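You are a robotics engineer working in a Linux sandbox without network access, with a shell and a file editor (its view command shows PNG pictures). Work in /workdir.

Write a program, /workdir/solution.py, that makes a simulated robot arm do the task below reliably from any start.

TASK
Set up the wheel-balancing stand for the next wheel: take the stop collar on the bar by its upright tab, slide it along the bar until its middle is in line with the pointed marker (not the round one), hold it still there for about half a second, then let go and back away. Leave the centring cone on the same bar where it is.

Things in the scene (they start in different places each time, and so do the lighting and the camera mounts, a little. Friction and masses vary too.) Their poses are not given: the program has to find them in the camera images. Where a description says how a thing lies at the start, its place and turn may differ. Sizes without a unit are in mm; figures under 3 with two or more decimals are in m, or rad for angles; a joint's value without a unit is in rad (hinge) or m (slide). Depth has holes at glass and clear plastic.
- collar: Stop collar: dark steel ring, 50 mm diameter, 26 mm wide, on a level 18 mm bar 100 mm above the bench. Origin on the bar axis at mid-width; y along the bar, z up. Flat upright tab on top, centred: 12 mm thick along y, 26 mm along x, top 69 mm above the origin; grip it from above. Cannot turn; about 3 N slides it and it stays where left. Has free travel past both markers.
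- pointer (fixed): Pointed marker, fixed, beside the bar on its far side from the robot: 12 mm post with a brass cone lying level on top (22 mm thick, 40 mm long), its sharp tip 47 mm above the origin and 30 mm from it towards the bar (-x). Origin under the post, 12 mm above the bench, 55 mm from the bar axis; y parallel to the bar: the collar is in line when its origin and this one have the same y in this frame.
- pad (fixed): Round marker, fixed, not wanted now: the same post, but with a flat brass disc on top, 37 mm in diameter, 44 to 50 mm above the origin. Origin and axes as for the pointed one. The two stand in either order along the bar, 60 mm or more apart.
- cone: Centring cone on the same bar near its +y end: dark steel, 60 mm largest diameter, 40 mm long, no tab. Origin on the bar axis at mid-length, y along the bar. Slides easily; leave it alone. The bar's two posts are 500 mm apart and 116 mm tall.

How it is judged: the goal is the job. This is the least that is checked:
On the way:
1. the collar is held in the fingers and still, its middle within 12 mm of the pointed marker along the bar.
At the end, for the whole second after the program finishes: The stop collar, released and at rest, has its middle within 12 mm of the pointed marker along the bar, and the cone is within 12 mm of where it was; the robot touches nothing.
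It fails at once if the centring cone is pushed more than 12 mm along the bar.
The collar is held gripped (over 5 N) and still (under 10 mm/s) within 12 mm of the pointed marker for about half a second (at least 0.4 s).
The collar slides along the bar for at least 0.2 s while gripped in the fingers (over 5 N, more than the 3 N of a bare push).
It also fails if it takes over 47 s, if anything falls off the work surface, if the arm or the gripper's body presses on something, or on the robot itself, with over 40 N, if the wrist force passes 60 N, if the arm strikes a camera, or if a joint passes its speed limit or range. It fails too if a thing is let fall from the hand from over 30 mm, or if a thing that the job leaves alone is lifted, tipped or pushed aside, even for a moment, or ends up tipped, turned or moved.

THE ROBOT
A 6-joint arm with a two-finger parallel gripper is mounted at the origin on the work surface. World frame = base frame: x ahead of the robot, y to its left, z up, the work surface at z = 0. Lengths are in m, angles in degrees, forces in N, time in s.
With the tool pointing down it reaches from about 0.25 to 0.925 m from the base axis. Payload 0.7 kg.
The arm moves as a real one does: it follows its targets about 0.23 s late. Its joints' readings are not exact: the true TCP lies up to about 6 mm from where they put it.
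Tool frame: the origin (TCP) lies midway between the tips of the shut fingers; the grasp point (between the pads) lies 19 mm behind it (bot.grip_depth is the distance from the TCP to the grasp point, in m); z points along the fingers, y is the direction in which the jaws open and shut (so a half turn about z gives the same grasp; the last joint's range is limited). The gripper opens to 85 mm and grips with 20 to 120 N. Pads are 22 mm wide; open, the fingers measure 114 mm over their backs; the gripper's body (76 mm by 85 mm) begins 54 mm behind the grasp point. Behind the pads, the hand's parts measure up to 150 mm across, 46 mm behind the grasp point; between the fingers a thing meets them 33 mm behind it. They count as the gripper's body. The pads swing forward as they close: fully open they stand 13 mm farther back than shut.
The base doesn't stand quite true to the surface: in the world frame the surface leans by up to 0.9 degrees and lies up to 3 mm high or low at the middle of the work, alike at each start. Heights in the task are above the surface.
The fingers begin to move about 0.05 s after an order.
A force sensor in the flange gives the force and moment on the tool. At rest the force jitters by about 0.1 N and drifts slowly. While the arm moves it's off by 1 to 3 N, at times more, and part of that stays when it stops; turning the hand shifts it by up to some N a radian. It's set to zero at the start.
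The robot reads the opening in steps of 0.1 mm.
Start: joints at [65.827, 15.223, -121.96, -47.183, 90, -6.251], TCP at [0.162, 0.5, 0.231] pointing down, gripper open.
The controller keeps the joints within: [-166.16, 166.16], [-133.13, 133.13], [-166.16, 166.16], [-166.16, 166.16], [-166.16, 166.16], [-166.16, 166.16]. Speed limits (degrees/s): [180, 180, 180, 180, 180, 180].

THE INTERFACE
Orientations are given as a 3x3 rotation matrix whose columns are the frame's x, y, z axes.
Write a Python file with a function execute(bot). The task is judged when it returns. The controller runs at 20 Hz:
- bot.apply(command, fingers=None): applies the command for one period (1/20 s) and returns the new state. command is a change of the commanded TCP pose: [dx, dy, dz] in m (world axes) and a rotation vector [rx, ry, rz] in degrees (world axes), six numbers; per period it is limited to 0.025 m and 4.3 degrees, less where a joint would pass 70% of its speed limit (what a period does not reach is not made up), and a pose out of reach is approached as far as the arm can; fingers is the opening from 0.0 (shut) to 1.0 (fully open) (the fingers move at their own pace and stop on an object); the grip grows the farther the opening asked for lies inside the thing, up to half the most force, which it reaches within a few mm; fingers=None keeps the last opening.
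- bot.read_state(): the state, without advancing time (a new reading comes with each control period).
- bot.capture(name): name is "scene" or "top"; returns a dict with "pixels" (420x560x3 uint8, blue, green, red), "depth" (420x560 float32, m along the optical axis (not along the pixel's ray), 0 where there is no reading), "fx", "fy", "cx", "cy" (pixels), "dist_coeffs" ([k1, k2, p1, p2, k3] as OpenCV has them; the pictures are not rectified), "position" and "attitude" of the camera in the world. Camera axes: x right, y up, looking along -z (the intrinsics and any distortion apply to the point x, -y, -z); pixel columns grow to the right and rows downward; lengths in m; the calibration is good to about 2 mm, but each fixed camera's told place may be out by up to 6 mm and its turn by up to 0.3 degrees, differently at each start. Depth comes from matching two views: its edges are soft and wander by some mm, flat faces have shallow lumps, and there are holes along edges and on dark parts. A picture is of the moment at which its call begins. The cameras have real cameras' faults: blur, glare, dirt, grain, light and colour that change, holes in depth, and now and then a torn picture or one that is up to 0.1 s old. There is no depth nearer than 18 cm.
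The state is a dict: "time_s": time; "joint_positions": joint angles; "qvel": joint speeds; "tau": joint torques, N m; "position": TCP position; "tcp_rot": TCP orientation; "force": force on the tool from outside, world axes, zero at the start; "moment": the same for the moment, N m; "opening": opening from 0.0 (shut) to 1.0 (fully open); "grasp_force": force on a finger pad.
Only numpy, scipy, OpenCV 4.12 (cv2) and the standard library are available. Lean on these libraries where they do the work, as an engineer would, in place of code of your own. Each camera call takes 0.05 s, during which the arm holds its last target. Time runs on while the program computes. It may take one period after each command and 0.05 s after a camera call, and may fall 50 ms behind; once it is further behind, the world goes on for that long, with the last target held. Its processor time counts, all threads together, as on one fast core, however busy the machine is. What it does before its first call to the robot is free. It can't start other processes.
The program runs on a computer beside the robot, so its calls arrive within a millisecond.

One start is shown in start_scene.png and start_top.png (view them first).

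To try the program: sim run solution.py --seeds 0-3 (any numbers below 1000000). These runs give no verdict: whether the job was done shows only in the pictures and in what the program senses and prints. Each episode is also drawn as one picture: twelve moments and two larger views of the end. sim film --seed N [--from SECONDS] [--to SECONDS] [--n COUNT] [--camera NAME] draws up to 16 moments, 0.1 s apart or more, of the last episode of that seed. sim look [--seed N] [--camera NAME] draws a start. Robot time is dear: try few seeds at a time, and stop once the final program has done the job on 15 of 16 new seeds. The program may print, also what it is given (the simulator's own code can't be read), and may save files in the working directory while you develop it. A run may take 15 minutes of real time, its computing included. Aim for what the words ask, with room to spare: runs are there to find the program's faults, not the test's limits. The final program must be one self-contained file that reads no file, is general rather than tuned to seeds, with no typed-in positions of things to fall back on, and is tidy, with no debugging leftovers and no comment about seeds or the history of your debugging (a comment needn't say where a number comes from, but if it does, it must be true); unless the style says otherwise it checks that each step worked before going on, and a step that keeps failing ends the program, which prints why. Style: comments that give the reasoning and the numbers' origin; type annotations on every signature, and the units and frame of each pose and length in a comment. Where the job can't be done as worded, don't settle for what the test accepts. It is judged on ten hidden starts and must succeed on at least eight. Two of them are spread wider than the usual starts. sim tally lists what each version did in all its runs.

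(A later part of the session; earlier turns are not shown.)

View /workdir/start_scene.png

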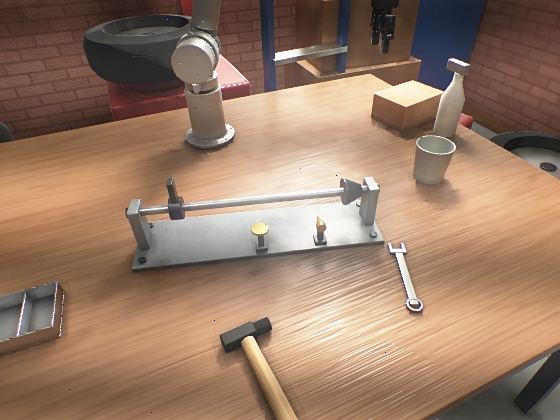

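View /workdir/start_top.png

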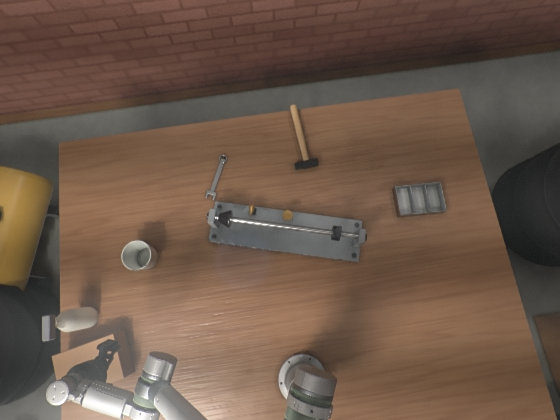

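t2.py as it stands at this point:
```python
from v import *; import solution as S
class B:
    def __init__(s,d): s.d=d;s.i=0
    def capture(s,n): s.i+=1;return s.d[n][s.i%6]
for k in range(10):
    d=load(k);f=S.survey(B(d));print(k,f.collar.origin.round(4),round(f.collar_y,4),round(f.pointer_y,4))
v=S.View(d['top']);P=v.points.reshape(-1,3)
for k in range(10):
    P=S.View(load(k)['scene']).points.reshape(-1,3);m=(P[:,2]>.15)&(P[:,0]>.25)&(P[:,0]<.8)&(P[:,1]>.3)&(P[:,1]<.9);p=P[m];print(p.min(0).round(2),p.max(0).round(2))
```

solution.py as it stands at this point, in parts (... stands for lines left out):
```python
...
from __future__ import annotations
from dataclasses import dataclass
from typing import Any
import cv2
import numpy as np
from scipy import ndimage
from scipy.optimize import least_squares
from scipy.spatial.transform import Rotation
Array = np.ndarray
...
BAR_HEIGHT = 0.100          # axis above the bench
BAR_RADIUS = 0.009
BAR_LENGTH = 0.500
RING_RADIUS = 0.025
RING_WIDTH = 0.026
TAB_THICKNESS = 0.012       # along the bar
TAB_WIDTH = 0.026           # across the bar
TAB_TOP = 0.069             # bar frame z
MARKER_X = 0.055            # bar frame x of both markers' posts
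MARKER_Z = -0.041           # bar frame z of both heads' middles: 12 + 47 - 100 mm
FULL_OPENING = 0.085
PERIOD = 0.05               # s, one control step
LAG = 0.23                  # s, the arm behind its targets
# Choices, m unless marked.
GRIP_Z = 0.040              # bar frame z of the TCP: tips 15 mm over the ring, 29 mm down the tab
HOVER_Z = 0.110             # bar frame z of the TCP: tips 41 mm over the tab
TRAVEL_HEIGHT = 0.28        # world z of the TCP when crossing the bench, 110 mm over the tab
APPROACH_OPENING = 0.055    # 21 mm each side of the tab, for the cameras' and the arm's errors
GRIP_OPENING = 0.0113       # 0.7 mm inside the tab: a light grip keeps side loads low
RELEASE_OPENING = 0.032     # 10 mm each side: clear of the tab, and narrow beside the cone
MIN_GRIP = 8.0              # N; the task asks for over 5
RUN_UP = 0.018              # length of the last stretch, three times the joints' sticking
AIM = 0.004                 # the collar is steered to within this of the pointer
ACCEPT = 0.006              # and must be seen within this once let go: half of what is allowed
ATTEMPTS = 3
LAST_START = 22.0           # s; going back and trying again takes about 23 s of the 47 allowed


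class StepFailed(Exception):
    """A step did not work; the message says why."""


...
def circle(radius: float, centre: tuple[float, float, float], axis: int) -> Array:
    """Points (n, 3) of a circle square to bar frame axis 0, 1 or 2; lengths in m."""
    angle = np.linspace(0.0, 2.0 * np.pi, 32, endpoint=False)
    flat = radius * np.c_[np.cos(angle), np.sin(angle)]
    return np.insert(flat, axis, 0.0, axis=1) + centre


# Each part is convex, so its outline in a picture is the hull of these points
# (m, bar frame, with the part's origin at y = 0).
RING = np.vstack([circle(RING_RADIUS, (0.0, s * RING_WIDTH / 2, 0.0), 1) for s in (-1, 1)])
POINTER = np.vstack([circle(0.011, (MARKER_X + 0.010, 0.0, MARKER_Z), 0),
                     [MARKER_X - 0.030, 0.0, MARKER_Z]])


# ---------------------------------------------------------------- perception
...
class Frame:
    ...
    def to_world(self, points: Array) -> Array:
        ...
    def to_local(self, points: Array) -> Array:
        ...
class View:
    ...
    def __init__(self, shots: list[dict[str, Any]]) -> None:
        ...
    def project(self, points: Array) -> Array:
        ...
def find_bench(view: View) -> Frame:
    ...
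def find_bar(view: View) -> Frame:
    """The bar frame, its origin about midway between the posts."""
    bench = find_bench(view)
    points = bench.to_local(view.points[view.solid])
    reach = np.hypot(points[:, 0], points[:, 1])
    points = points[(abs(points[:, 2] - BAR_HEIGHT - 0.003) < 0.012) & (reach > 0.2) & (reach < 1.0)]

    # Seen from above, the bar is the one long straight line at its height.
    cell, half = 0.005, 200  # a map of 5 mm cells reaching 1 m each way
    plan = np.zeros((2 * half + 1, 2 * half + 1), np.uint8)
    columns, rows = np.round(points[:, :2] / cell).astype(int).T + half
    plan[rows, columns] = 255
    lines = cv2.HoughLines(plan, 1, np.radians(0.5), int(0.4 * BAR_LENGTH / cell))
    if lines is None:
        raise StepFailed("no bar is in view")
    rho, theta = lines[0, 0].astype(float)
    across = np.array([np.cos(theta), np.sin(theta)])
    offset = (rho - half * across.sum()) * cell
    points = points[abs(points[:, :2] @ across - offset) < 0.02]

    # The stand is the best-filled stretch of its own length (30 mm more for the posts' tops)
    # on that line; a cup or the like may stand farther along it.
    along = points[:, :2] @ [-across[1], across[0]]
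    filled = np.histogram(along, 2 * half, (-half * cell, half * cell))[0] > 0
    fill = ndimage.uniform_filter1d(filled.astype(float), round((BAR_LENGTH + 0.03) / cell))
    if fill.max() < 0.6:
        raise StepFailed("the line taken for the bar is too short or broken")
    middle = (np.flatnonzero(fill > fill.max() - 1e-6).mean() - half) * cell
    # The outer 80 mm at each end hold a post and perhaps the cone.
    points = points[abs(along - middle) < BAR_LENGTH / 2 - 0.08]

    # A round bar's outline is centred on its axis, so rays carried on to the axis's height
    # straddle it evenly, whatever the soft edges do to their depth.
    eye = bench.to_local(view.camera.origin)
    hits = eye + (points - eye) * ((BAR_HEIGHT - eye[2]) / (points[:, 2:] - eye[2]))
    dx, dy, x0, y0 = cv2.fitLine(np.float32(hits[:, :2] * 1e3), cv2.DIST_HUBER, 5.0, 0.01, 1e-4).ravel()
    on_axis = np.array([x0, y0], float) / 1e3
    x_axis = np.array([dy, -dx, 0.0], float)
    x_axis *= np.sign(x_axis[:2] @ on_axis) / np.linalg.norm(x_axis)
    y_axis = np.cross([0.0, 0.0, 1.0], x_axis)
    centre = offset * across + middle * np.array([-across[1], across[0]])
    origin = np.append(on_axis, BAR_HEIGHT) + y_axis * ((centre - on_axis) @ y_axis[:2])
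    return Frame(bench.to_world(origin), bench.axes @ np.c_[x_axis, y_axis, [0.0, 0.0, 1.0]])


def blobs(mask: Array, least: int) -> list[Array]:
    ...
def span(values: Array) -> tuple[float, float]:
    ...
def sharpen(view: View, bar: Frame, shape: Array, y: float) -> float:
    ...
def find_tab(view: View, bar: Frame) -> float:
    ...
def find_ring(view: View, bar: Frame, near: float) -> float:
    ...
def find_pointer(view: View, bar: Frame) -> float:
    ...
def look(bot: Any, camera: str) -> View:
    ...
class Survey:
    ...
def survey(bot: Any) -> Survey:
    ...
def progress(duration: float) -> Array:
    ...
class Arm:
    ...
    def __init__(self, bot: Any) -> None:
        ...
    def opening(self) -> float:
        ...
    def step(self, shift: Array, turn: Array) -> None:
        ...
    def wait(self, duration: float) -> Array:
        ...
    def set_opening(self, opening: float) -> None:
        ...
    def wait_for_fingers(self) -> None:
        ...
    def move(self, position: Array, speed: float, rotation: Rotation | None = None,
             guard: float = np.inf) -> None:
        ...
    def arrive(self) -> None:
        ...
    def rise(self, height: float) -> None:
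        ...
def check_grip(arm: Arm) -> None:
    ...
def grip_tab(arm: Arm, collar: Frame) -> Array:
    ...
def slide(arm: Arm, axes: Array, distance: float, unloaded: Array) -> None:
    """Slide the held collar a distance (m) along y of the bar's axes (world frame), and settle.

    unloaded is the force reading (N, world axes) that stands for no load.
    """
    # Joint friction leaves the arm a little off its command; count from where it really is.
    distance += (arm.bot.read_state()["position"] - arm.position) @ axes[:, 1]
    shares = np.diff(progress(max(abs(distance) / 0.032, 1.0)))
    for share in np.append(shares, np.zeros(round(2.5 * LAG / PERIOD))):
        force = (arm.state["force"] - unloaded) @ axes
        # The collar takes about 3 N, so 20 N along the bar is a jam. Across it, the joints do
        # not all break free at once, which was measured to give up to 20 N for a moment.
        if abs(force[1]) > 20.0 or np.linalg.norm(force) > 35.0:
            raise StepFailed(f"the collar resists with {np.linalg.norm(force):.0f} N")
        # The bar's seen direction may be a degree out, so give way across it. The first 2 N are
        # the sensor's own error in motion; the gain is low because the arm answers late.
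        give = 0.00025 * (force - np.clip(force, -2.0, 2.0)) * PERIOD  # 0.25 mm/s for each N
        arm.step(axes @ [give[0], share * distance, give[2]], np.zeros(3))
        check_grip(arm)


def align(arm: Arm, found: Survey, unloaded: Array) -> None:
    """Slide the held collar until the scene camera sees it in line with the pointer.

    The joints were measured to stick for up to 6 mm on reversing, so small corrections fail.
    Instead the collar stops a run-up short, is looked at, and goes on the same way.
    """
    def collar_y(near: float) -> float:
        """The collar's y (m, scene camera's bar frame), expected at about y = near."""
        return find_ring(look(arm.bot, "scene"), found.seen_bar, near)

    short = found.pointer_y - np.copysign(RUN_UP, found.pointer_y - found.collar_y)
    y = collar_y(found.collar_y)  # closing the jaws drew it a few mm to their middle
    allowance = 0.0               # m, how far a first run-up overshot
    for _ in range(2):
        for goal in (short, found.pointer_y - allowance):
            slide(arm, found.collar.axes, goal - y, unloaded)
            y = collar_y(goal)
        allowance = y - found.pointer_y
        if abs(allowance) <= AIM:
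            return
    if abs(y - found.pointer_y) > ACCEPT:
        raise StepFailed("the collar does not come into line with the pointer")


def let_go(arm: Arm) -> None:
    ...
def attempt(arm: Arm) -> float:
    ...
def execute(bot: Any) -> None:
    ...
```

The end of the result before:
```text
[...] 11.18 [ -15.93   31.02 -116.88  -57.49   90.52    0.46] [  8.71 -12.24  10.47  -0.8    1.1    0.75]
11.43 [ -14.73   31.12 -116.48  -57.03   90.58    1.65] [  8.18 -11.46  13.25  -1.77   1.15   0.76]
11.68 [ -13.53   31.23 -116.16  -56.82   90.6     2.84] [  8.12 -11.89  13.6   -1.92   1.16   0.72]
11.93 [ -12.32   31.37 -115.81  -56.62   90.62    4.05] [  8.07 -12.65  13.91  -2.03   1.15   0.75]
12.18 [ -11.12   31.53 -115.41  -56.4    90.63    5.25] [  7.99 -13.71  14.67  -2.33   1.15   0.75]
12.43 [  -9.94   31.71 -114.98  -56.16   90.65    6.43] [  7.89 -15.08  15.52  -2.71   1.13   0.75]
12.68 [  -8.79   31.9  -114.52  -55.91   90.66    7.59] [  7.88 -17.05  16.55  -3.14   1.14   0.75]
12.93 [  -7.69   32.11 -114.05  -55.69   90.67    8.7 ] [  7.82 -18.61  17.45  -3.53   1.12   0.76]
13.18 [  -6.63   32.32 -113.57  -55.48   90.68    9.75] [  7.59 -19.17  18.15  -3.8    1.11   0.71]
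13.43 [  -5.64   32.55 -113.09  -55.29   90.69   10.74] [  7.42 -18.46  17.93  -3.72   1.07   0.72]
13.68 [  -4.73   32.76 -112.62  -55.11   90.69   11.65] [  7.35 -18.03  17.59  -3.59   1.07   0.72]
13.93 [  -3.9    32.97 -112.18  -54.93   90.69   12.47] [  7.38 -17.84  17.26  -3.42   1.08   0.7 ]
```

```bash
cd /workdir; python3 - <<'E'
s=open('solution.py').read()
def rep(a,b):
    global s
    assert a in s,a
    s=s.replace(a,b)
rep("abs(distance) / 0.032, 1.0)))","abs(distance) / SLIDE_SPEED, 0.9)))")
rep("""Across it, the joints do
        # not all break free at once, which was measured to give up to 20 N for a moment.""","""Across it, the joints'
        # friction was measured to give up to 30 N for a moment; the wrist allows 60.""")
rep("> 35.0:","> 45.0:")
rep("MIN_GRIP = ","SLIDE_SPEED = 0.045         # m/s, mean: 300 mm of bar in under 7 s\nMIN_GRIP = ")
rep("LAST_START = 22.0           # s; going back and trying again takes about 23 s of the 47 allowed","LAST_START = 22.0           # s; going back and trying again takes up to 25 s of the 47 allowed")
rep("""    short = found.pointer_y - np.copysign(RUN_UP, found.pointer_y - found.collar_y)
""","""    # Run up from the cone's side (+y) only if the collar already stands that far out.
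    from_cone_side = found.collar_y > found.pointer_y + RUN_UP
    short = found.pointer_y + (RUN_UP if from_cone_side else -RUN_UP)
""")
rep("""    points = points[(abs(points[:, 2] - BAR_HEIGHT - 0.003) < 0.012) & (reach > 0.2) & (reach < 1.0)]
""","""    # The cameras see the bar's upper side, so the band is centred 3 mm over its axis.
    at_height = abs(points[:, 2] - BAR_HEIGHT - 0.003) < 0.012
    points = points[at_height & (reach > 0.2) & (reach < 1.0)]
""")
rep("""    dx, dy, x0, y0 = cv2.fitLine(np.float32(hits[:, :2] * 1e3), cv2.DIST_HUBER, 5.0, 0.01, 1e-4).ravel()
""","""    hits_mm = np.float32(hits[:, :2] * 1e3)
    dx, dy, x0, y0 = cv2.fitLine(hits_mm, cv2.DIST_HUBER, 5.0, 0.01, 1e-4).ravel()
""")
rep("# Each part is convex, so its outline in a picture is the hull of these points\n# (m, bar frame, with the part's origin at y = 0).","# Each part is convex, so its outline in a picture is the hull of these points (m, bar frame,\n# with the part at y = 0). The pointer is 22 mm thick and 40 mm long, its tip 30 mm from its post.")
open('solution.py','w').write(s)
E
cat solution.py; sim run solution.py --seeds 100-103
```

```text
"""Slide the balancing stand's stop collar into line with the pointed marker.

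The stand is found in depth, and each part's place is sharpened on the colour picture. The
cameras' told poses and the arm's own reading are each out by several mm, together more than
the job allows, so the last millimetres are steered by seeing the gripped collar and the
pointer through the same camera, where those errors cancel.

Units: m, s, N; angles in degrees where they go to the robot.
World frame: the robot's base frame.
Bar frame: origin on the bar's axis, y along the bar (towards the robot's left), x across it
away from the robot, z the bench's normal. Each camera has its own estimate of it.
"""
from __future__ import annotations

from dataclasses import dataclass
from typing import Any

import cv2
import numpy as np
from scipy import ndimage
from scipy.optimize import least_squares
from scipy.spatial.transform import Rotation

Array = np.ndarray

# Sizes from the task's description, m.
BAR_HEIGHT = 0.100          # axis above the bench
BAR_RADIUS = 0.009
BAR_LENGTH = 0.500
RING_RADIUS = 0.025
RING_WIDTH = 0.026
TAB_THICKNESS = 0.012       # along the bar
TAB_WIDTH = 0.026           # across the bar
TAB_TOP = 0.069             # bar frame z
MARKER_X = 0.055            # bar frame x of both markers' posts
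MARKER_Z = -0.041           # bar frame z of both heads' middles: 12 + 47 - 100 mm
FULL_OPENING = 0.085
PERIOD = 0.05               # s, one control step
LAG = 0.23                  # s, the arm behind its targets

# Choices, m unless marked.
GRIP_Z = 0.040              # bar frame z of the TCP: tips 15 mm over the ring, 29 mm down the tab
HOVER_Z = 0.110             # bar frame z of the TCP: tips 41 mm over the tab
TRAVEL_HEIGHT = 0.28        # world z of the TCP when crossing the bench, 110 mm over the tab
APPROACH_OPENING = 0.055    # 21 mm each side of the tab, for the cameras' and the arm's errors
GRIP_OPENING = 0.0113       # 0.7 mm inside the tab: a light grip keeps side loads low
RELEASE_OPENING = 0.032     # 10 mm each side: clear of the tab, and narrow beside the cone
SLIDE_SPEED = 0.045         # m/s, mean: 300 mm of bar in under 7 s
MIN_GRIP = 8.0              # N; the task asks for over 5
RUN_UP = 0.018              # length of the last stretch, three times the joints' sticking
AIM = 0.004                 # the collar is steered to within this of the pointer
ACCEPT = 0.006              # and must be seen within this once let go: half of what is allowed
ATTEMPTS = 3
LAST_START = 22.0           # s; going back and trying again takes up to 25 s of the 47 allowed


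class StepFailed(Exception):
    """A step did not work; the message says why."""


# ---------------------------------------------------------------- shapes

def circle(radius: float, centre: tuple[float, float, float], axis: int) -> Array:
    """Points (n, 3) of a circle square to bar frame axis 0, 1 or 2; lengths in m."""
    angle = np.linspace(0.0, 2.0 * np.pi, 32, endpoint=False)
    flat = radius * np.c_[np.cos(angle), np.sin(angle)]
    return np.insert(flat, axis, 0.0, axis=1) + centre


# Each part is convex, so its outline in a picture is the hull of these points (m, bar frame,
# with the part at y = 0). The pointer is 22 mm thick and 40 mm long, its tip 30 mm from its post.
RING = np.vstack([circle(RING_RADIUS, (0.0, s * RING_WIDTH / 2, 0.0), 1) for s in (-1, 1)])
POINTER = np.vstack([circle(0.011, (MARKER_X + 0.010, 0.0, MARKER_Z), 0),
                     [MARKER_X - 0.030, 0.0, MARKER_Z]])


# ---------------------------------------------------------------- perception

@dataclass
class Frame:
    """A frame's pose in the world: origin in m, axes as the columns of a rotation matrix."""
    origin: Array
    axes: Array

    def to_world(self, points: Array) -> Array:
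        """Points (..., 3) in m, from this frame to the world."""
        return points @ self.axes.T + self.origin

    def to_local(self, points: Array) -> Array:
        """Points (..., 3) in m, from the world to this frame."""
        return (points - self.origin) @ self.axes


class View:
    """A still scene through one camera; the median of several shots drops grain and tears."""

    def __init__(self, shots: list[dict[str, Any]]) -> None:
        first = shots[0]
        # OpenCV's camera looks along +z with y down.
        self.camera = Frame(np.asarray(first["position"]),
                            np.asarray(first["attitude"]) * [1.0, -1.0, -1.0])
        self.matrix = np.array([[first["fx"], 0.0, first["cx"]],
                                [0.0, first["fy"], first["cy"]], [0.0, 0.0, 1.0]])
        self.distortion = np.asarray(first["dist_coeffs"])
        self.colour = np.sort([s["pixels"] for s in shots], axis=0)[len(shots) // 2]

        # Holes (0) sort first, so the median of the real readings lies that much farther on.
        depths = np.sort([s["depth"] for s in shots], axis=0)
        holes = (depths == 0).sum(axis=0)
        middle = np.minimum((holes + len(shots)) // 2, len(shots) - 1)
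        depth = np.take_along_axis(depths, middle[None], axis=0)[0]
        depth[depth == 0] = np.nan

        pixels = np.indices(depth.shape, dtype=np.float32)[::-1].reshape(2, -1).T
        flat = cv2.undistortPoints(pixels[:, None], self.matrix, self.distortion)
        rays = np.dstack([flat.reshape(*depth.shape, 2), np.ones(depth.shape)])
        self.points = self.camera.to_world(rays * depth[..., None])  # m, world; NaN in holes
        # Soft edges hang false points between a thing and its background. They show as steps
        # in depth of over 10 mm a pixel, where a pixel is only 2 to 3.5 mm wide.
        self.solid = np.hypot(*np.gradient(depth)) < 0.010

    def project(self, points: Array) -> Array:
        """Pixels (n, 2), column first, of world points (n, 3) in m."""
        pixels, _ = cv2.projectPoints(self.camera.to_local(points), np.zeros(3), np.zeros(3),
                                      self.matrix, self.distortion)
        return pixels[:, 0]


def find_bench(view: View) -> Frame:
    """The bench's frame as this camera sees it: z its normal, origin under the robot's base."""
    points = view.points[::4, ::4].reshape(-1, 3)
    reach = np.hypot(points[:, 0], points[:, 1])
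    # 30 mm covers the bench's lean and the camera's error, over the arm's reach.
    points = points[(abs(points[:, 2]) < 0.03) & (reach > 0.25) & (reach < 0.925)]
    if len(points) < 500:
        raise StepFailed("the bench is not in view")
    design = np.c_[points[:, :2], np.ones(len(points))]
    # The Cauchy loss sheds the stand's 12 mm plate and the tools lying about.
    slope_x, slope_y, height = least_squares(lambda p: design @ p - points[:, 2], np.zeros(3),
                                             loss="cauchy", f_scale=0.002).x
    lean, _ = Rotation.align_vectors([[-slope_x, -slope_y, 1.0]], [[0.0, 0.0, 1.0]])
    return Frame(np.array([0.0, 0.0, height]), lean.as_matrix())


def find_bar(view: View) -> Frame:
    """The bar frame, its origin about midway between the posts."""
    bench = find_bench(view)
    points = bench.to_local(view.points[view.solid])
    reach = np.hypot(points[:, 0], points[:, 1])
    # The cameras see the bar's upper side, so the band is centred 3 mm over its axis.
    at_height = abs(points[:, 2] - BAR_HEIGHT - 0.003) < 0.012
    points = points[at_height & (reach > 0.2) & (reach < 1.0)]

    # Seen from above, the bar is the one long straight line at its height.
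    cell, half = 0.005, 200  # a map of 5 mm cells reaching 1 m each way
    plan = np.zeros((2 * half + 1, 2 * half + 1), np.uint8)
    columns, rows = np.round(points[:, :2] / cell).astype(int).T + half
    plan[rows, columns] = 255
    lines = cv2.HoughLines(plan, 1, np.radians(0.5), int(0.4 * BAR_LENGTH / cell))
    if lines is None:
        raise StepFailed("no bar is in view")
    rho, theta = lines[0, 0].astype(float)
    across = np.array([np.cos(theta), np.sin(theta)])
    offset = (rho - half * across.sum()) * cell
    points = points[abs(points[:, :2] @ across - offset) < 0.02]

    # The stand is the best-filled stretch of its own length (30 mm more for the posts' tops)
    # on that line; a cup or the like may stand farther along it.
    along = points[:, :2] @ [-across[1], across[0]]
    filled = np.histogram(along, 2 * half, (-half * cell, half * cell))[0] > 0
    fill = ndimage.uniform_filter1d(filled.astype(float), round((BAR_LENGTH + 0.03) / cell))
    if fill.max() < 0.6:
        raise StepFailed("the line taken for the bar is too short or broken")
    middle = (np.flatnonzero(fill > fill.max() - 1e-6).mean() - half) * cell
    # The outer 80 mm at each end hold a post and perhaps the cone.
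    points = points[abs(along - middle) < BAR_LENGTH / 2 - 0.08]

    # A round bar's outline is centred on its axis, so rays carried on to the axis's height
    # straddle it evenly, whatever the soft edges do to their depth.
    eye = bench.to_local(view.camera.origin)
    hits = eye + (points - eye) * ((BAR_HEIGHT - eye[2]) / (points[:, 2:] - eye[2]))
    hits_mm = np.float32(hits[:, :2] * 1e3)
    dx, dy, x0, y0 = cv2.fitLine(hits_mm, cv2.DIST_HUBER, 5.0, 0.01, 1e-4).ravel()
    on_axis = np.array([x0, y0], float) / 1e3
    x_axis = np.array([dy, -dx, 0.0], float)
    x_axis *= np.sign(x_axis[:2] @ on_axis) / np.linalg.norm(x_axis)
    y_axis = np.cross([0.0, 0.0, 1.0], x_axis)
    centre = offset * across + middle * np.array([-across[1], across[0]])
    origin = np.append(on_axis, BAR_HEIGHT) + y_axis * ((centre - on_axis) @ y_axis[:2])
    return Frame(bench.to_world(origin), bench.axes @ np.c_[x_axis, y_axis, [0.0, 0.0, 1.0]])


def blobs(mask: Array, least: int) -> list[Array]:
    """Masks of the connected patches with at least so many pixels, largest first."""
    labels, _ = ndimage.label(mask, np.ones((3, 3)))
    sizes = np.bincount(labels.ravel())[1:]
    return [labels == i + 1 for i in np.argsort(-sizes) if sizes[i] >= least]


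def span(values: Array) -> tuple[float, float]:
    """Middle and length of the values' range, leaving out stray ones at each end."""
    low, high = np.percentile(values, [4, 96])
    return float(low + high) / 2, float(high - low)


def sharpen(view: View, bar: Frame, shape: Array, y: float) -> float:
    """Fit a shape's outline to the colour edges near bar frame y (m); returns the better y.

    Depth edges wander by some mm; colour edges do not.
    """
    corners = view.project(bar.to_world(shape + [0.0, y, 0.0]))
    hull = cv2.convexHull(np.float32(corners))[:, 0]
    hull = np.vstack([hull, hull[:1]])
    arc = np.r_[0.0, np.cumsum(np.linalg.norm(np.diff(hull, axis=0), axis=1))]
    steps = np.linspace(0.0, arc[-1], 60, endpoint=False)
    outline = np.c_[np.interp(steps, arc, hull[:, 0]), np.interp(steps, arc, hull[:, 1])]
    tangent = np.roll(outline, -1, axis=0) - np.roll(outline, 1, axis=0)
    normal = tangent[:, ::-1] * [1.0, -1.0] / np.linalg.norm(tangent, axis=1, keepdims=True)

    # Try moves of up to 7 mm along the bar and 4 mm square to it and to the line of sight.
    centre = bar.to_world(shape.mean(axis=0) + [0.0, y, 0.0])
    sideways = np.cross(bar.axes[:, 1], centre - view.camera.origin)
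    sideways /= np.linalg.norm(sideways)
    moves = np.mgrid[-0.007:0.0071:0.0005, -0.004:0.0041:0.0005].reshape(2, -1).T
    shifts = view.project(centre + moves @ [bar.axes[:, 1], sideways]) - view.project(centre[None])
    tried = np.float32(outline + shifts[:, None])

    image = np.float32(view.colour)
    inner, outer = (cv2.remap(image, np.float32(tried + s * normal), None, cv2.INTER_LINEAR)
                    for s in (-0.8, 0.8))
    # The root favours an edge all round the outline over one bright glint.
    score = np.sqrt(np.linalg.norm(outer - inner, axis=2)).mean(axis=1)
    return y + float(moves[np.argmax(score), 0])


def find_tab(view: View, bar: Frame) -> float:
    """Bar frame y (m) of the collar's tab, the one thing on the bar that tops the 30 mm cone."""
    x, y, z = np.moveaxis(bar.to_local(view.points), -1, 0)
    found = blobs((abs(x) < TAB_WIDTH) & (abs(y) < BAR_LENGTH / 2)
                  & (z > 0.040) & (z < TAB_TOP + 0.015), 6)
    if not found:
        raise StepFailed("the collar's tab is not in view")
    return span(y[found[0]])[0]


def find_ring(view: View, bar: Frame, near: float) -> float:
    """Bar frame y (m) of the collar's middle, from its ring, sought within 40 mm of y = near."""
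    x, y, z = np.moveaxis(bar.to_local(view.points), -1, 0)
    radius = np.hypot(x, z)
    # Clear of the bar within, and of the fingers above.
    found = blobs(view.solid & (abs(y - near) < 0.040) & (z < 0.020)
                  & (radius > BAR_RADIUS + 0.008) & (radius < RING_RADIUS + 0.007), 10)
    if not found:
        raise StepFailed("the collar's ring is not in view")
    # The cone's rim can reach into the window too; the ring is the nearer patch.
    middle = min((span(y[patch])[0] for patch in found), key=lambda m: abs(m - near))
    return sharpen(view, bar, RING, middle)


def find_pointer(view: View, bar: Frame) -> float:
    """Bar frame y (m) of the pointed marker, from depth alone."""
    x, y, z = np.moveaxis(bar.to_local(view.points), -1, 0)
    heads = blobs(view.solid & (abs(x - MARKER_X) < 0.025) & (abs(y) < BAR_LENGTH / 2 - 0.035)
                  & (abs(z - MARKER_Z) < 0.014), 5)
    if len(heads) < 2:
        raise StepFailed("the two markers are not both in view")
    (pointer, narrow), (disc, wide) = sorted((span(y[h]) for h in heads[:2]), key=lambda s: s[1])
    # Along the bar the pointer is at most 22 mm wide and the disc 37, a ratio of 1.7 or more;
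    # they stand at least 60 mm apart.
    if wide < 1.25 * narrow or abs(pointer - disc) < 0.045:
        raise StepFailed("the markers cannot be told apart")
    return pointer


def look(bot: Any, camera: str) -> View:
    """Five shots through one camera, the arm holding still."""
    return View([bot.capture(camera) for _ in range(5)])


@dataclass
class Survey:
    """Where things are before the collar is touched."""
    collar: Frame       # the bar frame moved to the collar's middle, both cameras' mean
    seen_bar: Frame     # the scene camera's own bar frame, in which the next two lie
    collar_y: float     # m
    pointer_y: float    # m


def survey(bot: Any) -> Survey:
    """Find the stand with the nearer scene camera, and ask the top camera's opinion."""
    scene = look(bot, "scene")
    bar = find_bar(scene)
    collar_y = sharpen(scene, bar, RING, find_tab(scene, bar))
    pointer_y = sharpen(scene, bar, POINTER, find_pointer(scene, bar))
    collar = Frame(bar.to_world(np.array([0.0, collar_y, 0.0])), bar.axes)

    try:
        top = look(bot, "top")
        top_bar = find_bar(top)
        tab_y = find_tab(top, top_bar)
        top_travel = find_pointer(top, top_bar) - tab_y
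    except StepFailed as why:
        print(f"Going by the scene camera alone; from above, {why}.")
        return Survey(collar, bar, collar_y, pointer_y)

    # Calibration explains up to about 25 mm between the two; the wrong marker would make 60.
    top_origin = top_bar.to_world(np.array([0.0, tab_y, 0.0]))
    if (np.linalg.norm((top_origin - collar.origin)[:2]) > 0.03
            or abs(top_travel - (pointer_y - collar_y)) > 0.03):
        raise StepFailed("the two cameras disagree about the stand")
    # Their errors are independent, so the mean is better than either. Height is the top
    # camera's depth at 1.1 m, its weakest reading, and gets half the scene camera's weight.
    origin = collar.origin + (top_origin - collar.origin) * [1 / 2, 1 / 2, 1 / 3]
    axes = Rotation.from_matrix([bar.axes, top_bar.axes]).mean().as_matrix()
    return Survey(Frame(origin, axes), bar, collar_y, pointer_y)


# ---------------------------------------------------------------- motion

def progress(duration: float) -> Array:
    """Shares of a move done after each period, with a smooth start and stop; duration in s."""
    t = np.linspace(0.0, 1.0, int(np.ceil(duration / PERIOD)) + 1)
    return (1.0 - np.cos(np.pi * t)) / 2


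class Arm:
    """Moves the TCP and keeps account of its commanded pose (world frame, m)."""

    def __init__(self, bot: Any) -> None:
        self.bot = bot
        self.state = bot.read_state()
        self.position = np.array(self.state["position"])
        self.rotation = Rotation.from_matrix(self.state["tcp_rot"])

    @property
    def opening(self) -> float:
        """Gap between the pads, m."""
        return self.state["opening"] * FULL_OPENING

    def step(self, shift: Array, turn: Array) -> None:
        """One period: shift in m, turn as a rotation vector in degrees, both in world axes."""
        self.state = self.bot.apply([*shift, *turn])
        self.position = self.position + shift
        self.rotation = Rotation.from_rotvec(turn, degrees=True) * self.rotation

    def wait(self, duration: float) -> Array:
        """Hold still for a time in s; returns the mean force meanwhile (N, world axes)."""
        forces = []
        for _ in range(round(duration / PERIOD)):
            self.step(np.zeros(3), np.zeros(3))
            forces.append(self.state["force"])
        return np.mean(forces, axis=0)

    def set_opening(self, opening: float) -> None:
        """Order a gap between the pads, m."""
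        self.state = self.bot.apply(np.zeros(6), fingers=opening / FULL_OPENING)

    def wait_for_fingers(self) -> None:
        """Wait until the fingers have stopped, 2 s at most."""
        self.wait(0.15)
        for _ in range(20):
            before = self.opening
            self.wait(0.1)
            if abs(self.opening - before) < 0.0002:
                return

    def move(self, position: Array, speed: float, rotation: Rotation | None = None,
             guard: float = np.inf) -> None:
        """Go straight to a world position (m) at a mean speed (m/s), turning on the way.

        Fails if the force on the tool changes by more than guard (N).
        """
        shift = position - self.position
        turn = np.zeros(3)
        if rotation is not None:
            turn = (rotation * self.rotation.inv()).as_rotvec(degrees=True)
        unloaded = np.array(self.state["force"])
        # A mean of 45 degrees/s peaks at 3.5 degrees a period, under the controller's 4.3.
        duration = max(np.linalg.norm(shift) / speed, np.linalg.norm(turn) / 45.0, 0.3)
        for share in np.diff(progress(duration)):
            self.step(share * shift, share * turn)
            if np.linalg.norm(self.state["force"] - unloaded) > guard:
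                raise StepFailed("the hand met something on its way")

    def arrive(self) -> None:
        """Let the arm catch up, and make up whatever the controller clipped from the commands."""
        goal, aim = self.position, self.rotation
        for _ in range(3):
            self.wait(2.5 * LAG)
            rotation = Rotation.from_matrix(self.state["tcp_rot"])
            if (np.linalg.norm(self.state["position"] - goal) < 0.003
                    and (rotation * aim.inv()).magnitude() < np.radians(1.0)):
                return
            self.position, self.rotation = np.array(self.state["position"]), rotation
            self.move(goal, 0.1, aim)
        raise StepFailed("the arm cannot reach the pose over the collar")

    def rise(self, height: float) -> None:
        """Go straight up to a world z (m), unless already above it."""
        if self.position[2] < height:
            self.move(np.append(self.position[:2], height), 0.15)


# ---------------------------------------------------------------- the job

def check_grip(arm: Arm) -> None:
    """Fail unless the fingers press on something as thick as the tab (the ring is 26 mm)."""
    force = arm.state["grasp_force"]
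    if abs(arm.opening - TAB_THICKNESS) > 0.005 or force < MIN_GRIP:
        raise StepFailed(f"the tab is not held: gap {arm.opening * 1e3:.1f} mm, grip {force:.0f} N")


def grip_tab(arm: Arm, collar: Frame) -> Array:
    """Grip the tab from above; returns the force read just before touching (N, world axes)."""
    # The jaws close along the bar, so the pads push the tab's flat faces and need no friction
    # to slide it. Of the two such poses, tool x away from the robot leaves the last joint near
    # the middle of its range.
    hand = Rotation.from_matrix(collar.axes * [1.0, -1.0, -1.0])
    hover = collar.to_world(np.array([0.0, 0.0, HOVER_Z]))
    arm.set_opening(APPROACH_OPENING)
    arm.rise(TRAVEL_HEIGHT)
    arm.move(np.append(hover[:2], TRAVEL_HEIGHT), 0.25, hand)
    arm.move(hover, 0.12)
    arm.arrive()

    arm.move(collar.to_world(np.array([0.0, 0.0, GRIP_Z])), 0.05, guard=10.0)
    arm.wait(LAG + 0.1)
    unloaded = arm.wait(0.15)
    # The grip was measured at about 25 N for each mm asked inside the tab; tighten if it is weak.
    for opening in GRIP_OPENING - 0.0004 * np.arange(5):
        arm.set_opening(opening)
        arm.wait_for_fingers()
        if arm.state["grasp_force"] > 1.5 * MIN_GRIP:
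            break
    check_grip(arm)
    return unloaded


def slide(arm: Arm, axes: Array, distance: float, unloaded: Array) -> None:
    """Slide the held collar a distance (m) along y of the bar's axes (world frame), and settle.

    unloaded is the force reading (N, world axes) that stands for no load.
    """
    # Joint friction leaves the arm a little off its command; count from where it really is.
    distance += (arm.bot.read_state()["position"] - arm.position) @ axes[:, 1]
    shares = np.diff(progress(max(abs(distance) / SLIDE_SPEED, 0.9)))
    for share in np.append(shares, np.zeros(round(2.5 * LAG / PERIOD))):
        force = (arm.state["force"] - unloaded) @ axes
        # The collar takes about 3 N, so 20 N along the bar is a jam. Across it, the joints'
        # friction was measured to give up to 30 N for a moment; the wrist allows 60.
        if abs(force[1]) > 20.0 or np.linalg.norm(force) > 45.0:
            raise StepFailed(f"the collar resists with {np.linalg.norm(force):.0f} N")
        # The bar's seen direction may be a degree out, so give way across it. The first 2 N are
        # the sensor's own error in motion; the gain is low because the arm answers late.
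        give = 0.00025 * (force - np.clip(force, -2.0, 2.0)) * PERIOD  # 0.25 mm/s for each N
        arm.step(axes @ [give[0], share * distance, give[2]], np.zeros(3))
        check_grip(arm)


def align(arm: Arm, found: Survey, unloaded: Array) -> None:
    """Slide the held collar until the scene camera sees it in line with the pointer.

    The joints were measured to stick for up to 6 mm on reversing, so small corrections fail.
    Instead the collar stops a run-up short, is looked at, and goes on the same way.
    """
    def collar_y(near: float) -> float:
        """The collar's y (m, scene camera's bar frame), expected at about y = near."""
        return find_ring(look(arm.bot, "scene"), found.seen_bar, near)

    # Run up from the cone's side (+y) only if the collar already stands that far out.
    from_cone_side = found.collar_y > found.pointer_y + RUN_UP
    short = found.pointer_y + (RUN_UP if from_cone_side else -RUN_UP)
    y = collar_y(found.collar_y)  # closing the jaws drew it a few mm to their middle
    allowance = 0.0               # m, how far a first run-up overshot
    for _ in range(2):
        for goal in (short, found.pointer_y - allowance):
            slide(arm, found.collar.axes, goal - y, unloaded)
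            y = collar_y(goal)
        allowance = y - found.pointer_y
        if abs(allowance) <= AIM:
            return
    if abs(y - found.pointer_y) > ACCEPT:
        raise StepFailed("the collar does not come into line with the pointer")


def let_go(arm: Arm) -> None:
    """Open the fingers clear of the tab, then back away upwards."""
    if arm.opening < RELEASE_OPENING:
        arm.set_opening(RELEASE_OPENING)
        arm.wait_for_fingers()
    arm.rise(TRAVEL_HEIGHT)
    arm.wait(2 * LAG)


def attempt(arm: Arm) -> float:
    """Do the job once; returns the collar's last seen offset from the pointer (m, bar frame y)."""
    found = survey(arm.bot)
    try:
        unloaded = grip_tab(arm, found.collar)
        align(arm, found, unloaded)
        arm.wait(0.5)
        check_grip(arm)
    finally:
        let_go(arm)
    offset = find_ring(look(arm.bot, "scene"), found.seen_bar, found.pointer_y) - found.pointer_y
    if abs(offset) > ACCEPT:
        raise StepFailed(f"the collar was left {offset * 1e3:+.1f} mm from the pointer")
    return offset


def execute(bot: Any) -> None:
    """Set the collar at the pointed marker, trying again while there is time."""
    arm = Arm(bot)
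    # The start pose hides the stand from neither camera: the place to look from again.
    lookout, start_rotation = np.append(arm.position[:2], TRAVEL_HEIGHT), arm.rotation
    for number in range(1, ATTEMPTS + 1):
        try:
            offset = attempt(arm)
        except StepFailed as why:
            print(f"Attempt {number} failed: {why}.")
        else:
            print(f"Done: the collar is seen {offset * 1e3:+.1f} mm from the pointed marker.")
            return
        if number == ATTEMPTS or bot.read_state()["time_s"] > LAST_START:
            break
        arm.move(lookout, 0.25, start_rotation)
        arm.wait(2 * LAG)
    print("Stopping: the collar could not be set.")
seed 100: ran (17.48 s, 0.13 s of it while the program computed)
  peaks (forces smoothed over 0.04 s; joint_speed as a share of its limit): {'wrist_N': 27.07, 'joint_speed': 0.36}
  printed:
    Done: the collar is seen +0.3 mm from the pointed marker.
seed 101: ran (16.95 s, 0.15 s of it while the program computed)
  peaks (forces smoothed over 0.04 s; joint_speed as a share of its limit): {'wrist_N': 29.33, 'joint_speed': 0.29}
  printed:
    Done: the collar is seen -0.2 mm from the pointed marker.
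seed 102: ran (16.67 s, 0.07 s of it while the program computed)
  peaks (forces smoothed over 0.04 s; joint_speed as a share of its limit): {'wrist_N': 12.09, 'joint_speed': 0.31}
  printed:
    Done: the collar is seen +0.5 mm from the pointed marker.
seed 103: ran (19.23 s, 0.23 s of it while the program computed)
  peaks (forces smoothed over 0.04 s; joint_speed as a share of its limit): {'wrist_N': 22.4, 'joint_speed': 0.32}
  printed:
    Done: the collar is seen -0.3 mm from the pointed marker.
seed 100 drawn, picture: /workdir/pics/film_23_100.png
seed 101 drawn, picture: /workdir/pics/film_23_101.png
seed 102 drawn, picture: /workdir/pics/film_23_102.png
seed 103 drawn, picture: /workdir/pics/film_23_103.png
4 run
```

```bash
cd /workdir; sim run solution.py --seeds 104-109 | grep -v -e drawn -e printed
```

View /workdir/pics/film_23_101.png

```text
seed 104: ran (19.17 s, 0.22 s of it while the program computed)
  peaks (forces smoothed over 0.04 s; joint_speed as a share of its limit): {'wrist_N': 11.47, 'joint_speed': 0.31}
    Done: the collar is seen +0.3 mm from the pointed marker.
seed 105: ran (18.45 s, 0.15 s of it while the program computed)
  peaks (forces smoothed over 0.04 s; joint_speed as a share of its limit): {'wrist_N': 30.17, 'joint_speed': 0.28}
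    Done: the collar is seen +0.7 mm from the pointed marker.
seed 106: ran (20.63 s, 0.18 s of it while the program computed)
  peaks (forces smoothed over 0.04 s; joint_speed as a share of its limit): {'wrist_N': 22.86, 'joint_speed': 0.34}
    Done: the collar is seen +0.7 mm from the pointed marker.
seed 107: ran (19.74 s, 0.09 s of it while the program computed)
  peaks (forces smoothed over 0.04 s; joint_speed as a share of its limit): {'wrist_N': 20.41, 'joint_speed': 0.34}
    Done: the collar is seen -0.1 mm from the pointed marker.
seed 108: ran (16.99 s, 0.44 s of it while the program computed)
  peaks (forces smoothed over 0.04 s; joint_speed as a share of its limit): {'wrist_N': 28.96, 'joint_speed': 0.31}
    Done: the collar is seen +0.1 mm from the pointed marker.
seed 109: ran (16.72 s, 0.27 s of it while the program computed)
  peaks (forces smoothed over 0.04 s; joint_speed as a share of its limit): {'wrist_N': 33.02, 'joint_speed': 0.31}
    Done: the collar is seen +0.8 mm from the pointed marker.
6 run
```

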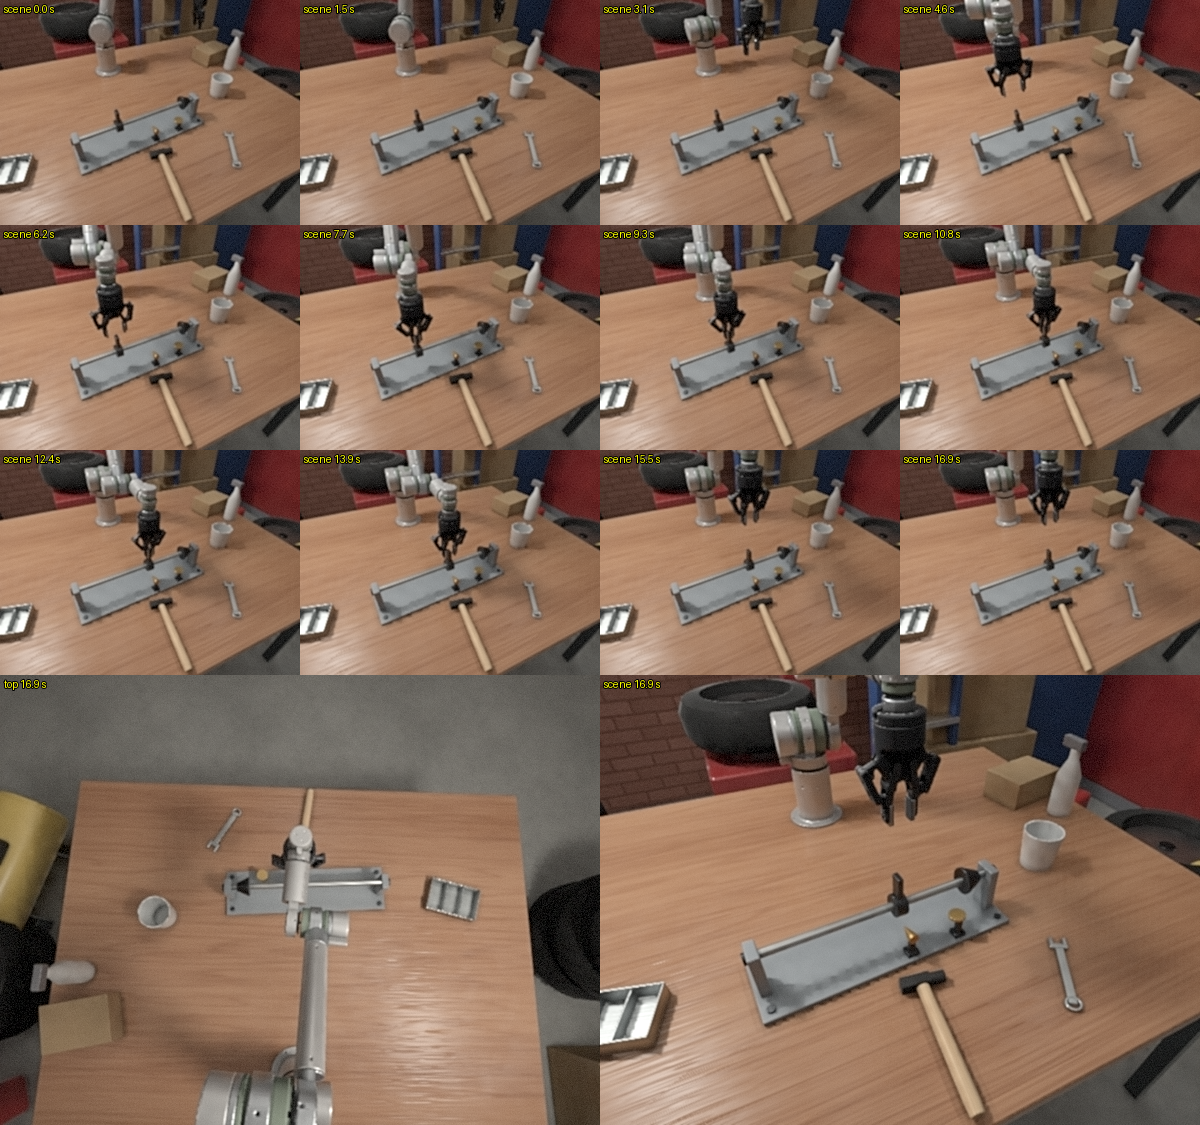

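```bash
cd /workdir; sim run solution.py --seeds 110-115 | grep -v -e drawn -e printed; python3 - <<'E'
import cv2,glob,numpy as np
T=[]
for s in range(100,116):
    im=cv2.imread(glob.glob(f'pics/film_*_{s}.png')[0])
    a=cv2.resize(im[60:200,40:260],(440,280),interpolation=cv2.INTER_CUBIC);b=im[795:1075,680:1120].copy()
    cv2.putText(a,str(s),(5,20),0,.7,(0,255,255),2);T.append(np.hstack([a,b]))
for j in (0,1): cv2.imwrite(f'pics/end{j}.png',np.vstack([np.hstack(T[i:i+2]) for i in range(8*j,8*j+8,2)]))
E
sim tally
```

View /workdir/pics/end0.png

View /workdir/pics/end1.png

```text
seed 110: ran (19.72 s, 0.07 s of it while the program computed)
  peaks (forces smoothed over 0.04 s; joint_speed as a share of its limit): {'wrist_N': 25.09, 'joint_speed': 0.33}
    Done: the collar is seen +0.5 mm from the pointed marker.
seed 111: ran (16.7 s, 0.1 s of it while the program computed)
  peaks (forces smoothed over 0.04 s; joint_speed as a share of its limit): {'wrist_N': 23.35, 'joint_speed': 0.3}
    Done: the collar is seen +1.1 mm from the pointed marker.
seed 112: ran (17.77 s, 0.12 s of it while the program computed)
  peaks (forces smoothed over 0.04 s; joint_speed as a share of its limit): {'wrist_N': 11.6, 'joint_speed': 0.3}
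    Done: the collar is seen +0.5 mm from the pointed marker.
seed 113: ran (17.25 s, 0.1 s of it while the program computed)
  peaks (forces smoothed over 0.04 s; joint_speed as a share of its limit): {'wrist_N': 26.64, 'joint_speed': 0.31}
    Done: the collar is seen +0.5 mm from the pointed marker.
seed 114: ran (18.97 s, 0.12 s of it while the program computed)
  peaks (forces smoothed over 0.04 s; joint_speed as a share of its limit): {'wrist_N': 16.15, 'joint_speed': 0.33}
    Done: the collar is seen +1.0 mm from the pointed marker.
seed 115: ran (18.0 s, 0.15 s of it while the program computed)
  peaks (forces smoothed over 0.04 s; joint_speed as a share of its limit): {'wrist_N': 16.08, 'joint_speed': 0.29}
    Done: the collar is seen +0.9 mm from the pointed marker.
6 run
version 1, cap.py: 10 runs, on seeds 0-9; peak wrist force 0 N, highest fall 0 mm, largest shift of a thing to be left alone 0 mm
version 2, dev.py: 1 runs, on seeds 0; peak wrist force 23 N, highest fall 0 mm, largest shift of a thing to be left alone 0 mm
version 3, dev.py: 1 runs, on seeds 0; peak wrist force 10 N, highest fall 0 mm, largest shift of a thing to be left alone 0 mm
version 4, dev.py: 5 runs, on seeds 3-5,8-9; peak wrist force 31 N, highest fall 0 mm, largest shift of a thing to be left alone 0 mm
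version 5, dev.py: 2 runs, on seeds 4-5; peak wrist force 28 N, highest fall 0 mm, largest shift of a thing to be left alone 0 mm
version 6, solution.py as it stands: 16 runs, on seeds 100-115; peak wrist force 33 N, highest fall 0 mm, largest shift of a thing to be left alone 0 mm
```

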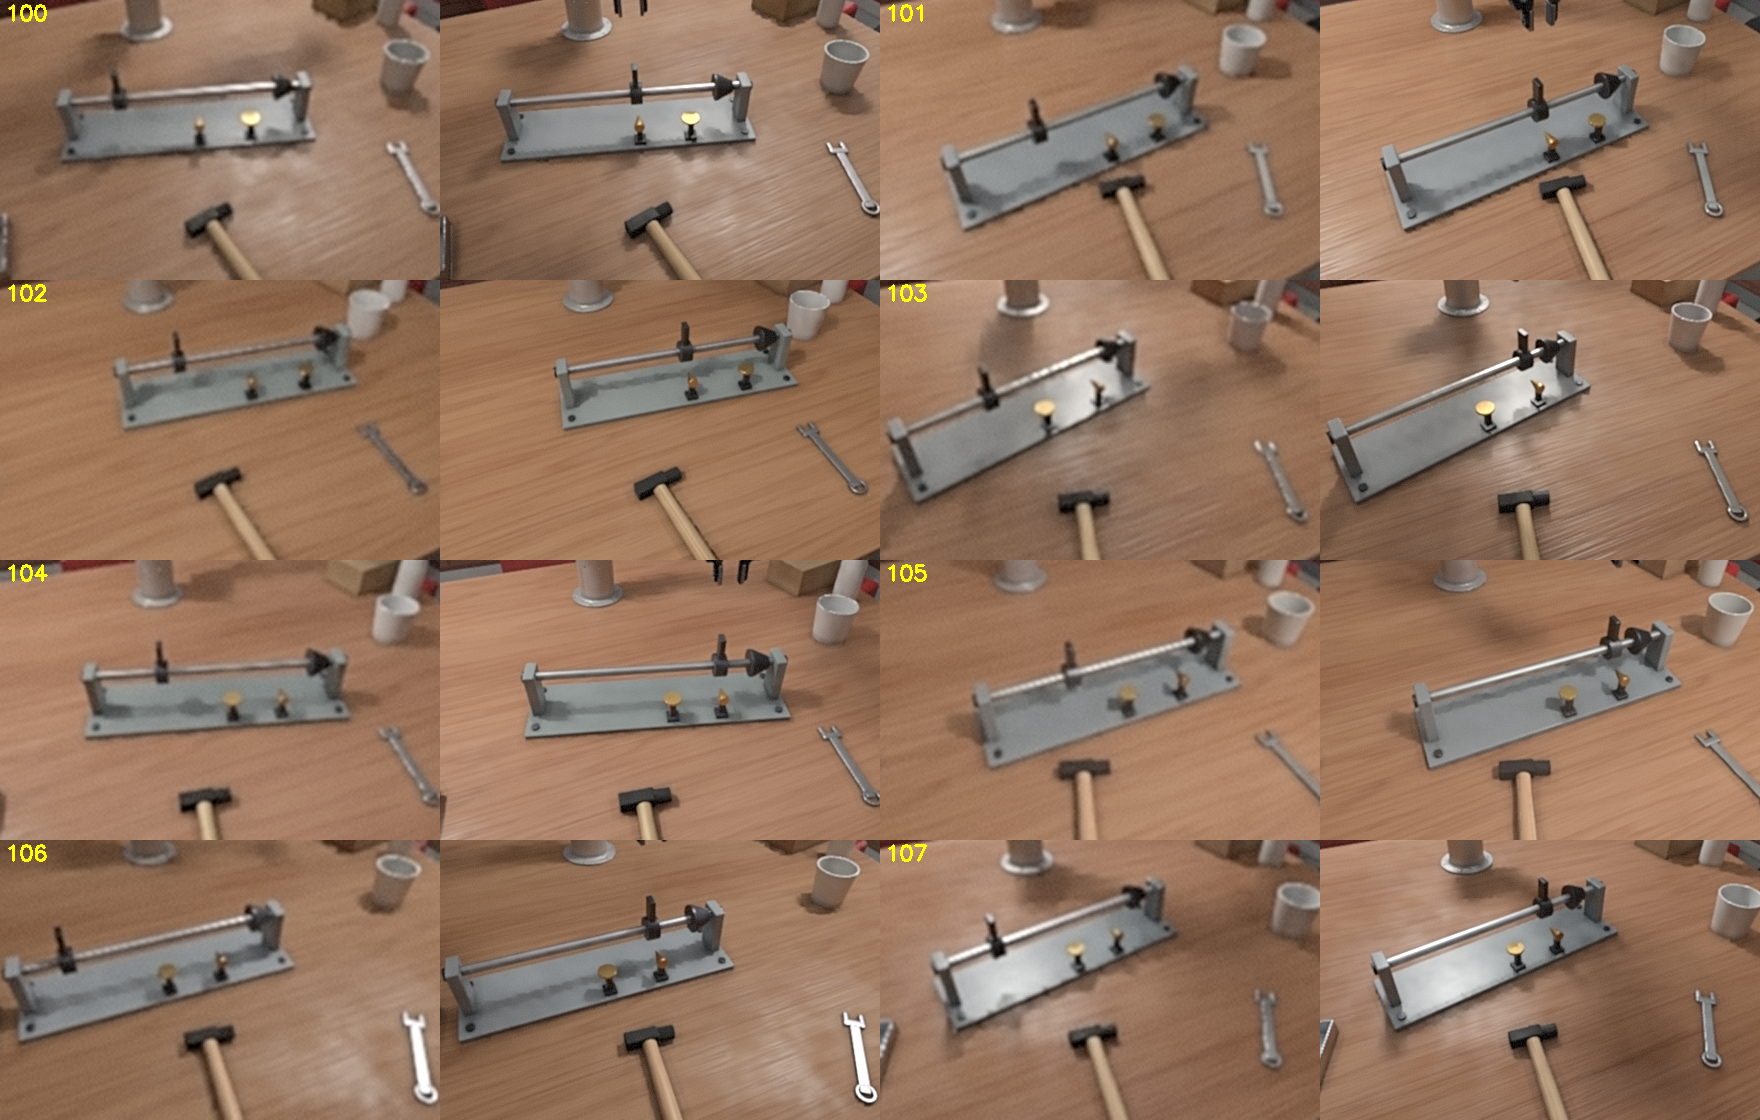

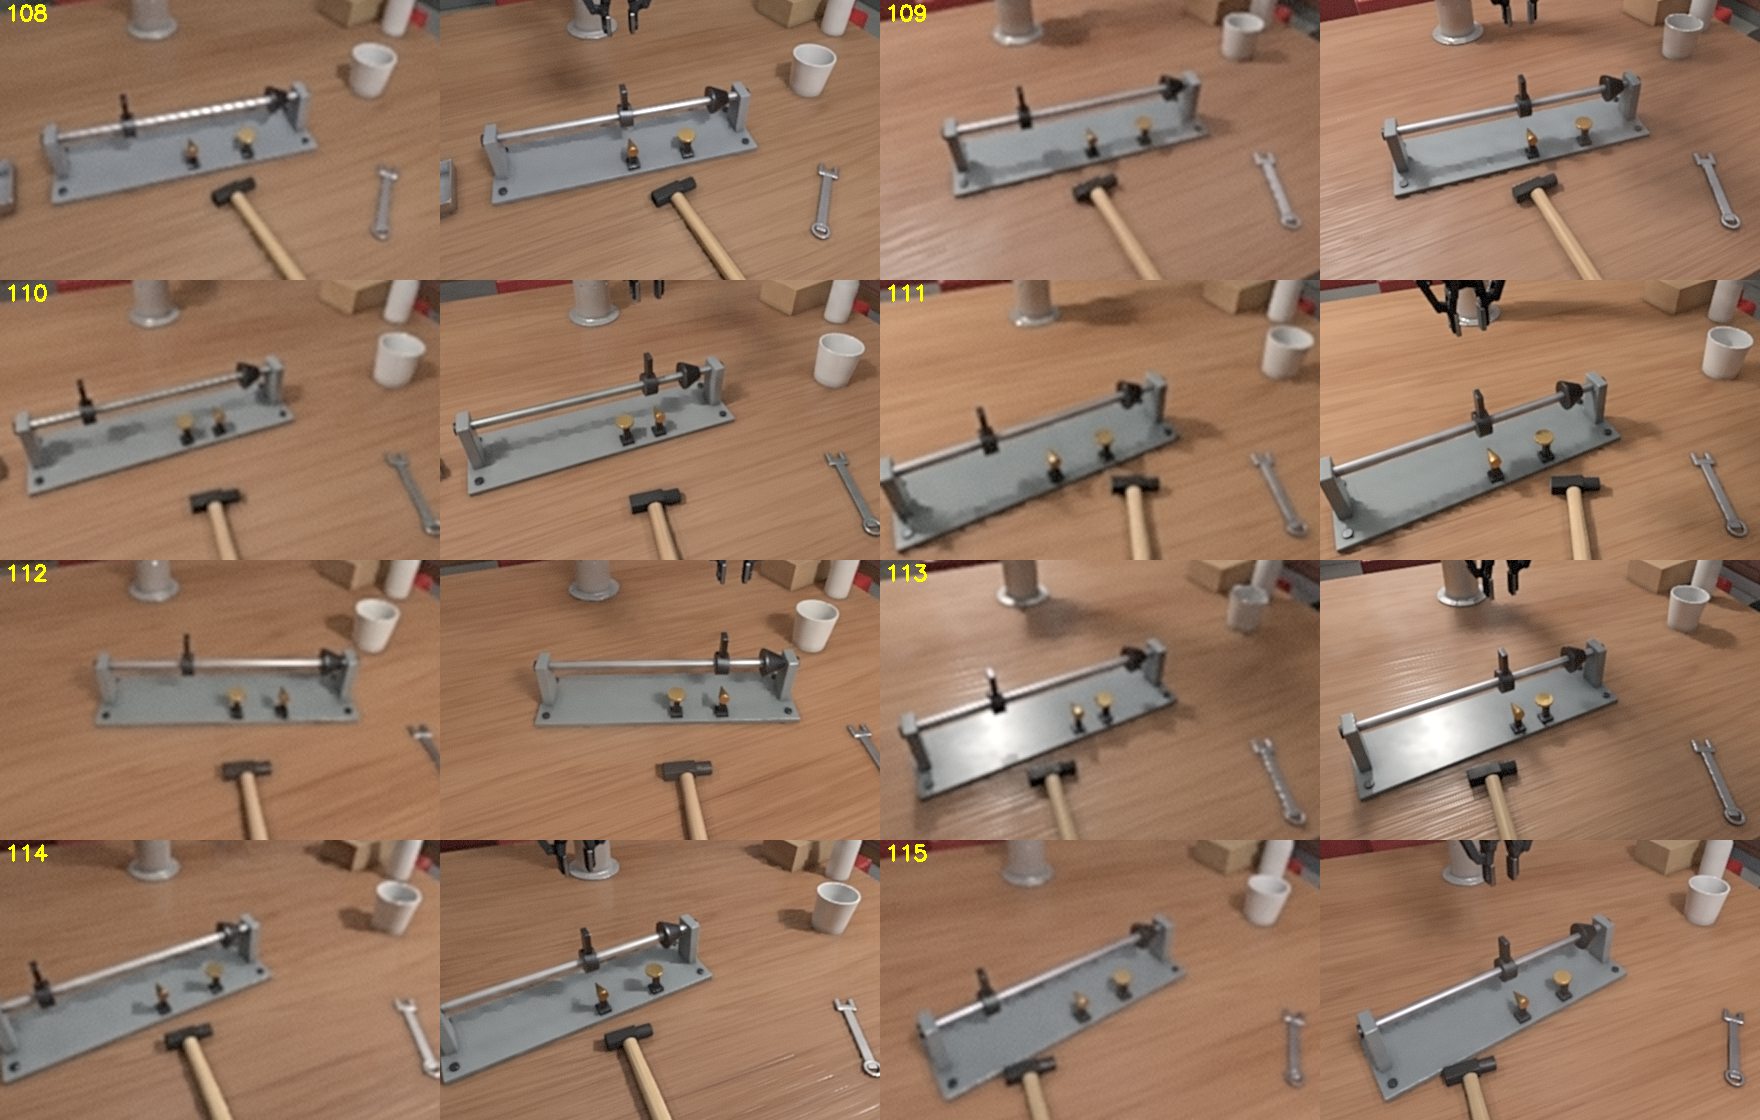

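```bash
cd /workdir; cp solution.py /tmp/tested.py; sed -i 's/measured to give up to 30 N for a moment/measured to give up to 33 N for a moment/' solution.py; diff /tmp/tested.py solution.py; python3 -c "import solution"; rm -rf cap.py dev.py percep.py pl.py t.py t2.py v.py v2.py wrap.txt data logs __pycache__; ls
```

```text
450c450
<         # friction was measured to give up to 30 N for a moment; the wrist allows 60.
---
>         # friction was measured to give up to 33 N for a moment; the wrist allows 60.
pics
solution.py
start_scene.png
start_top.png
```

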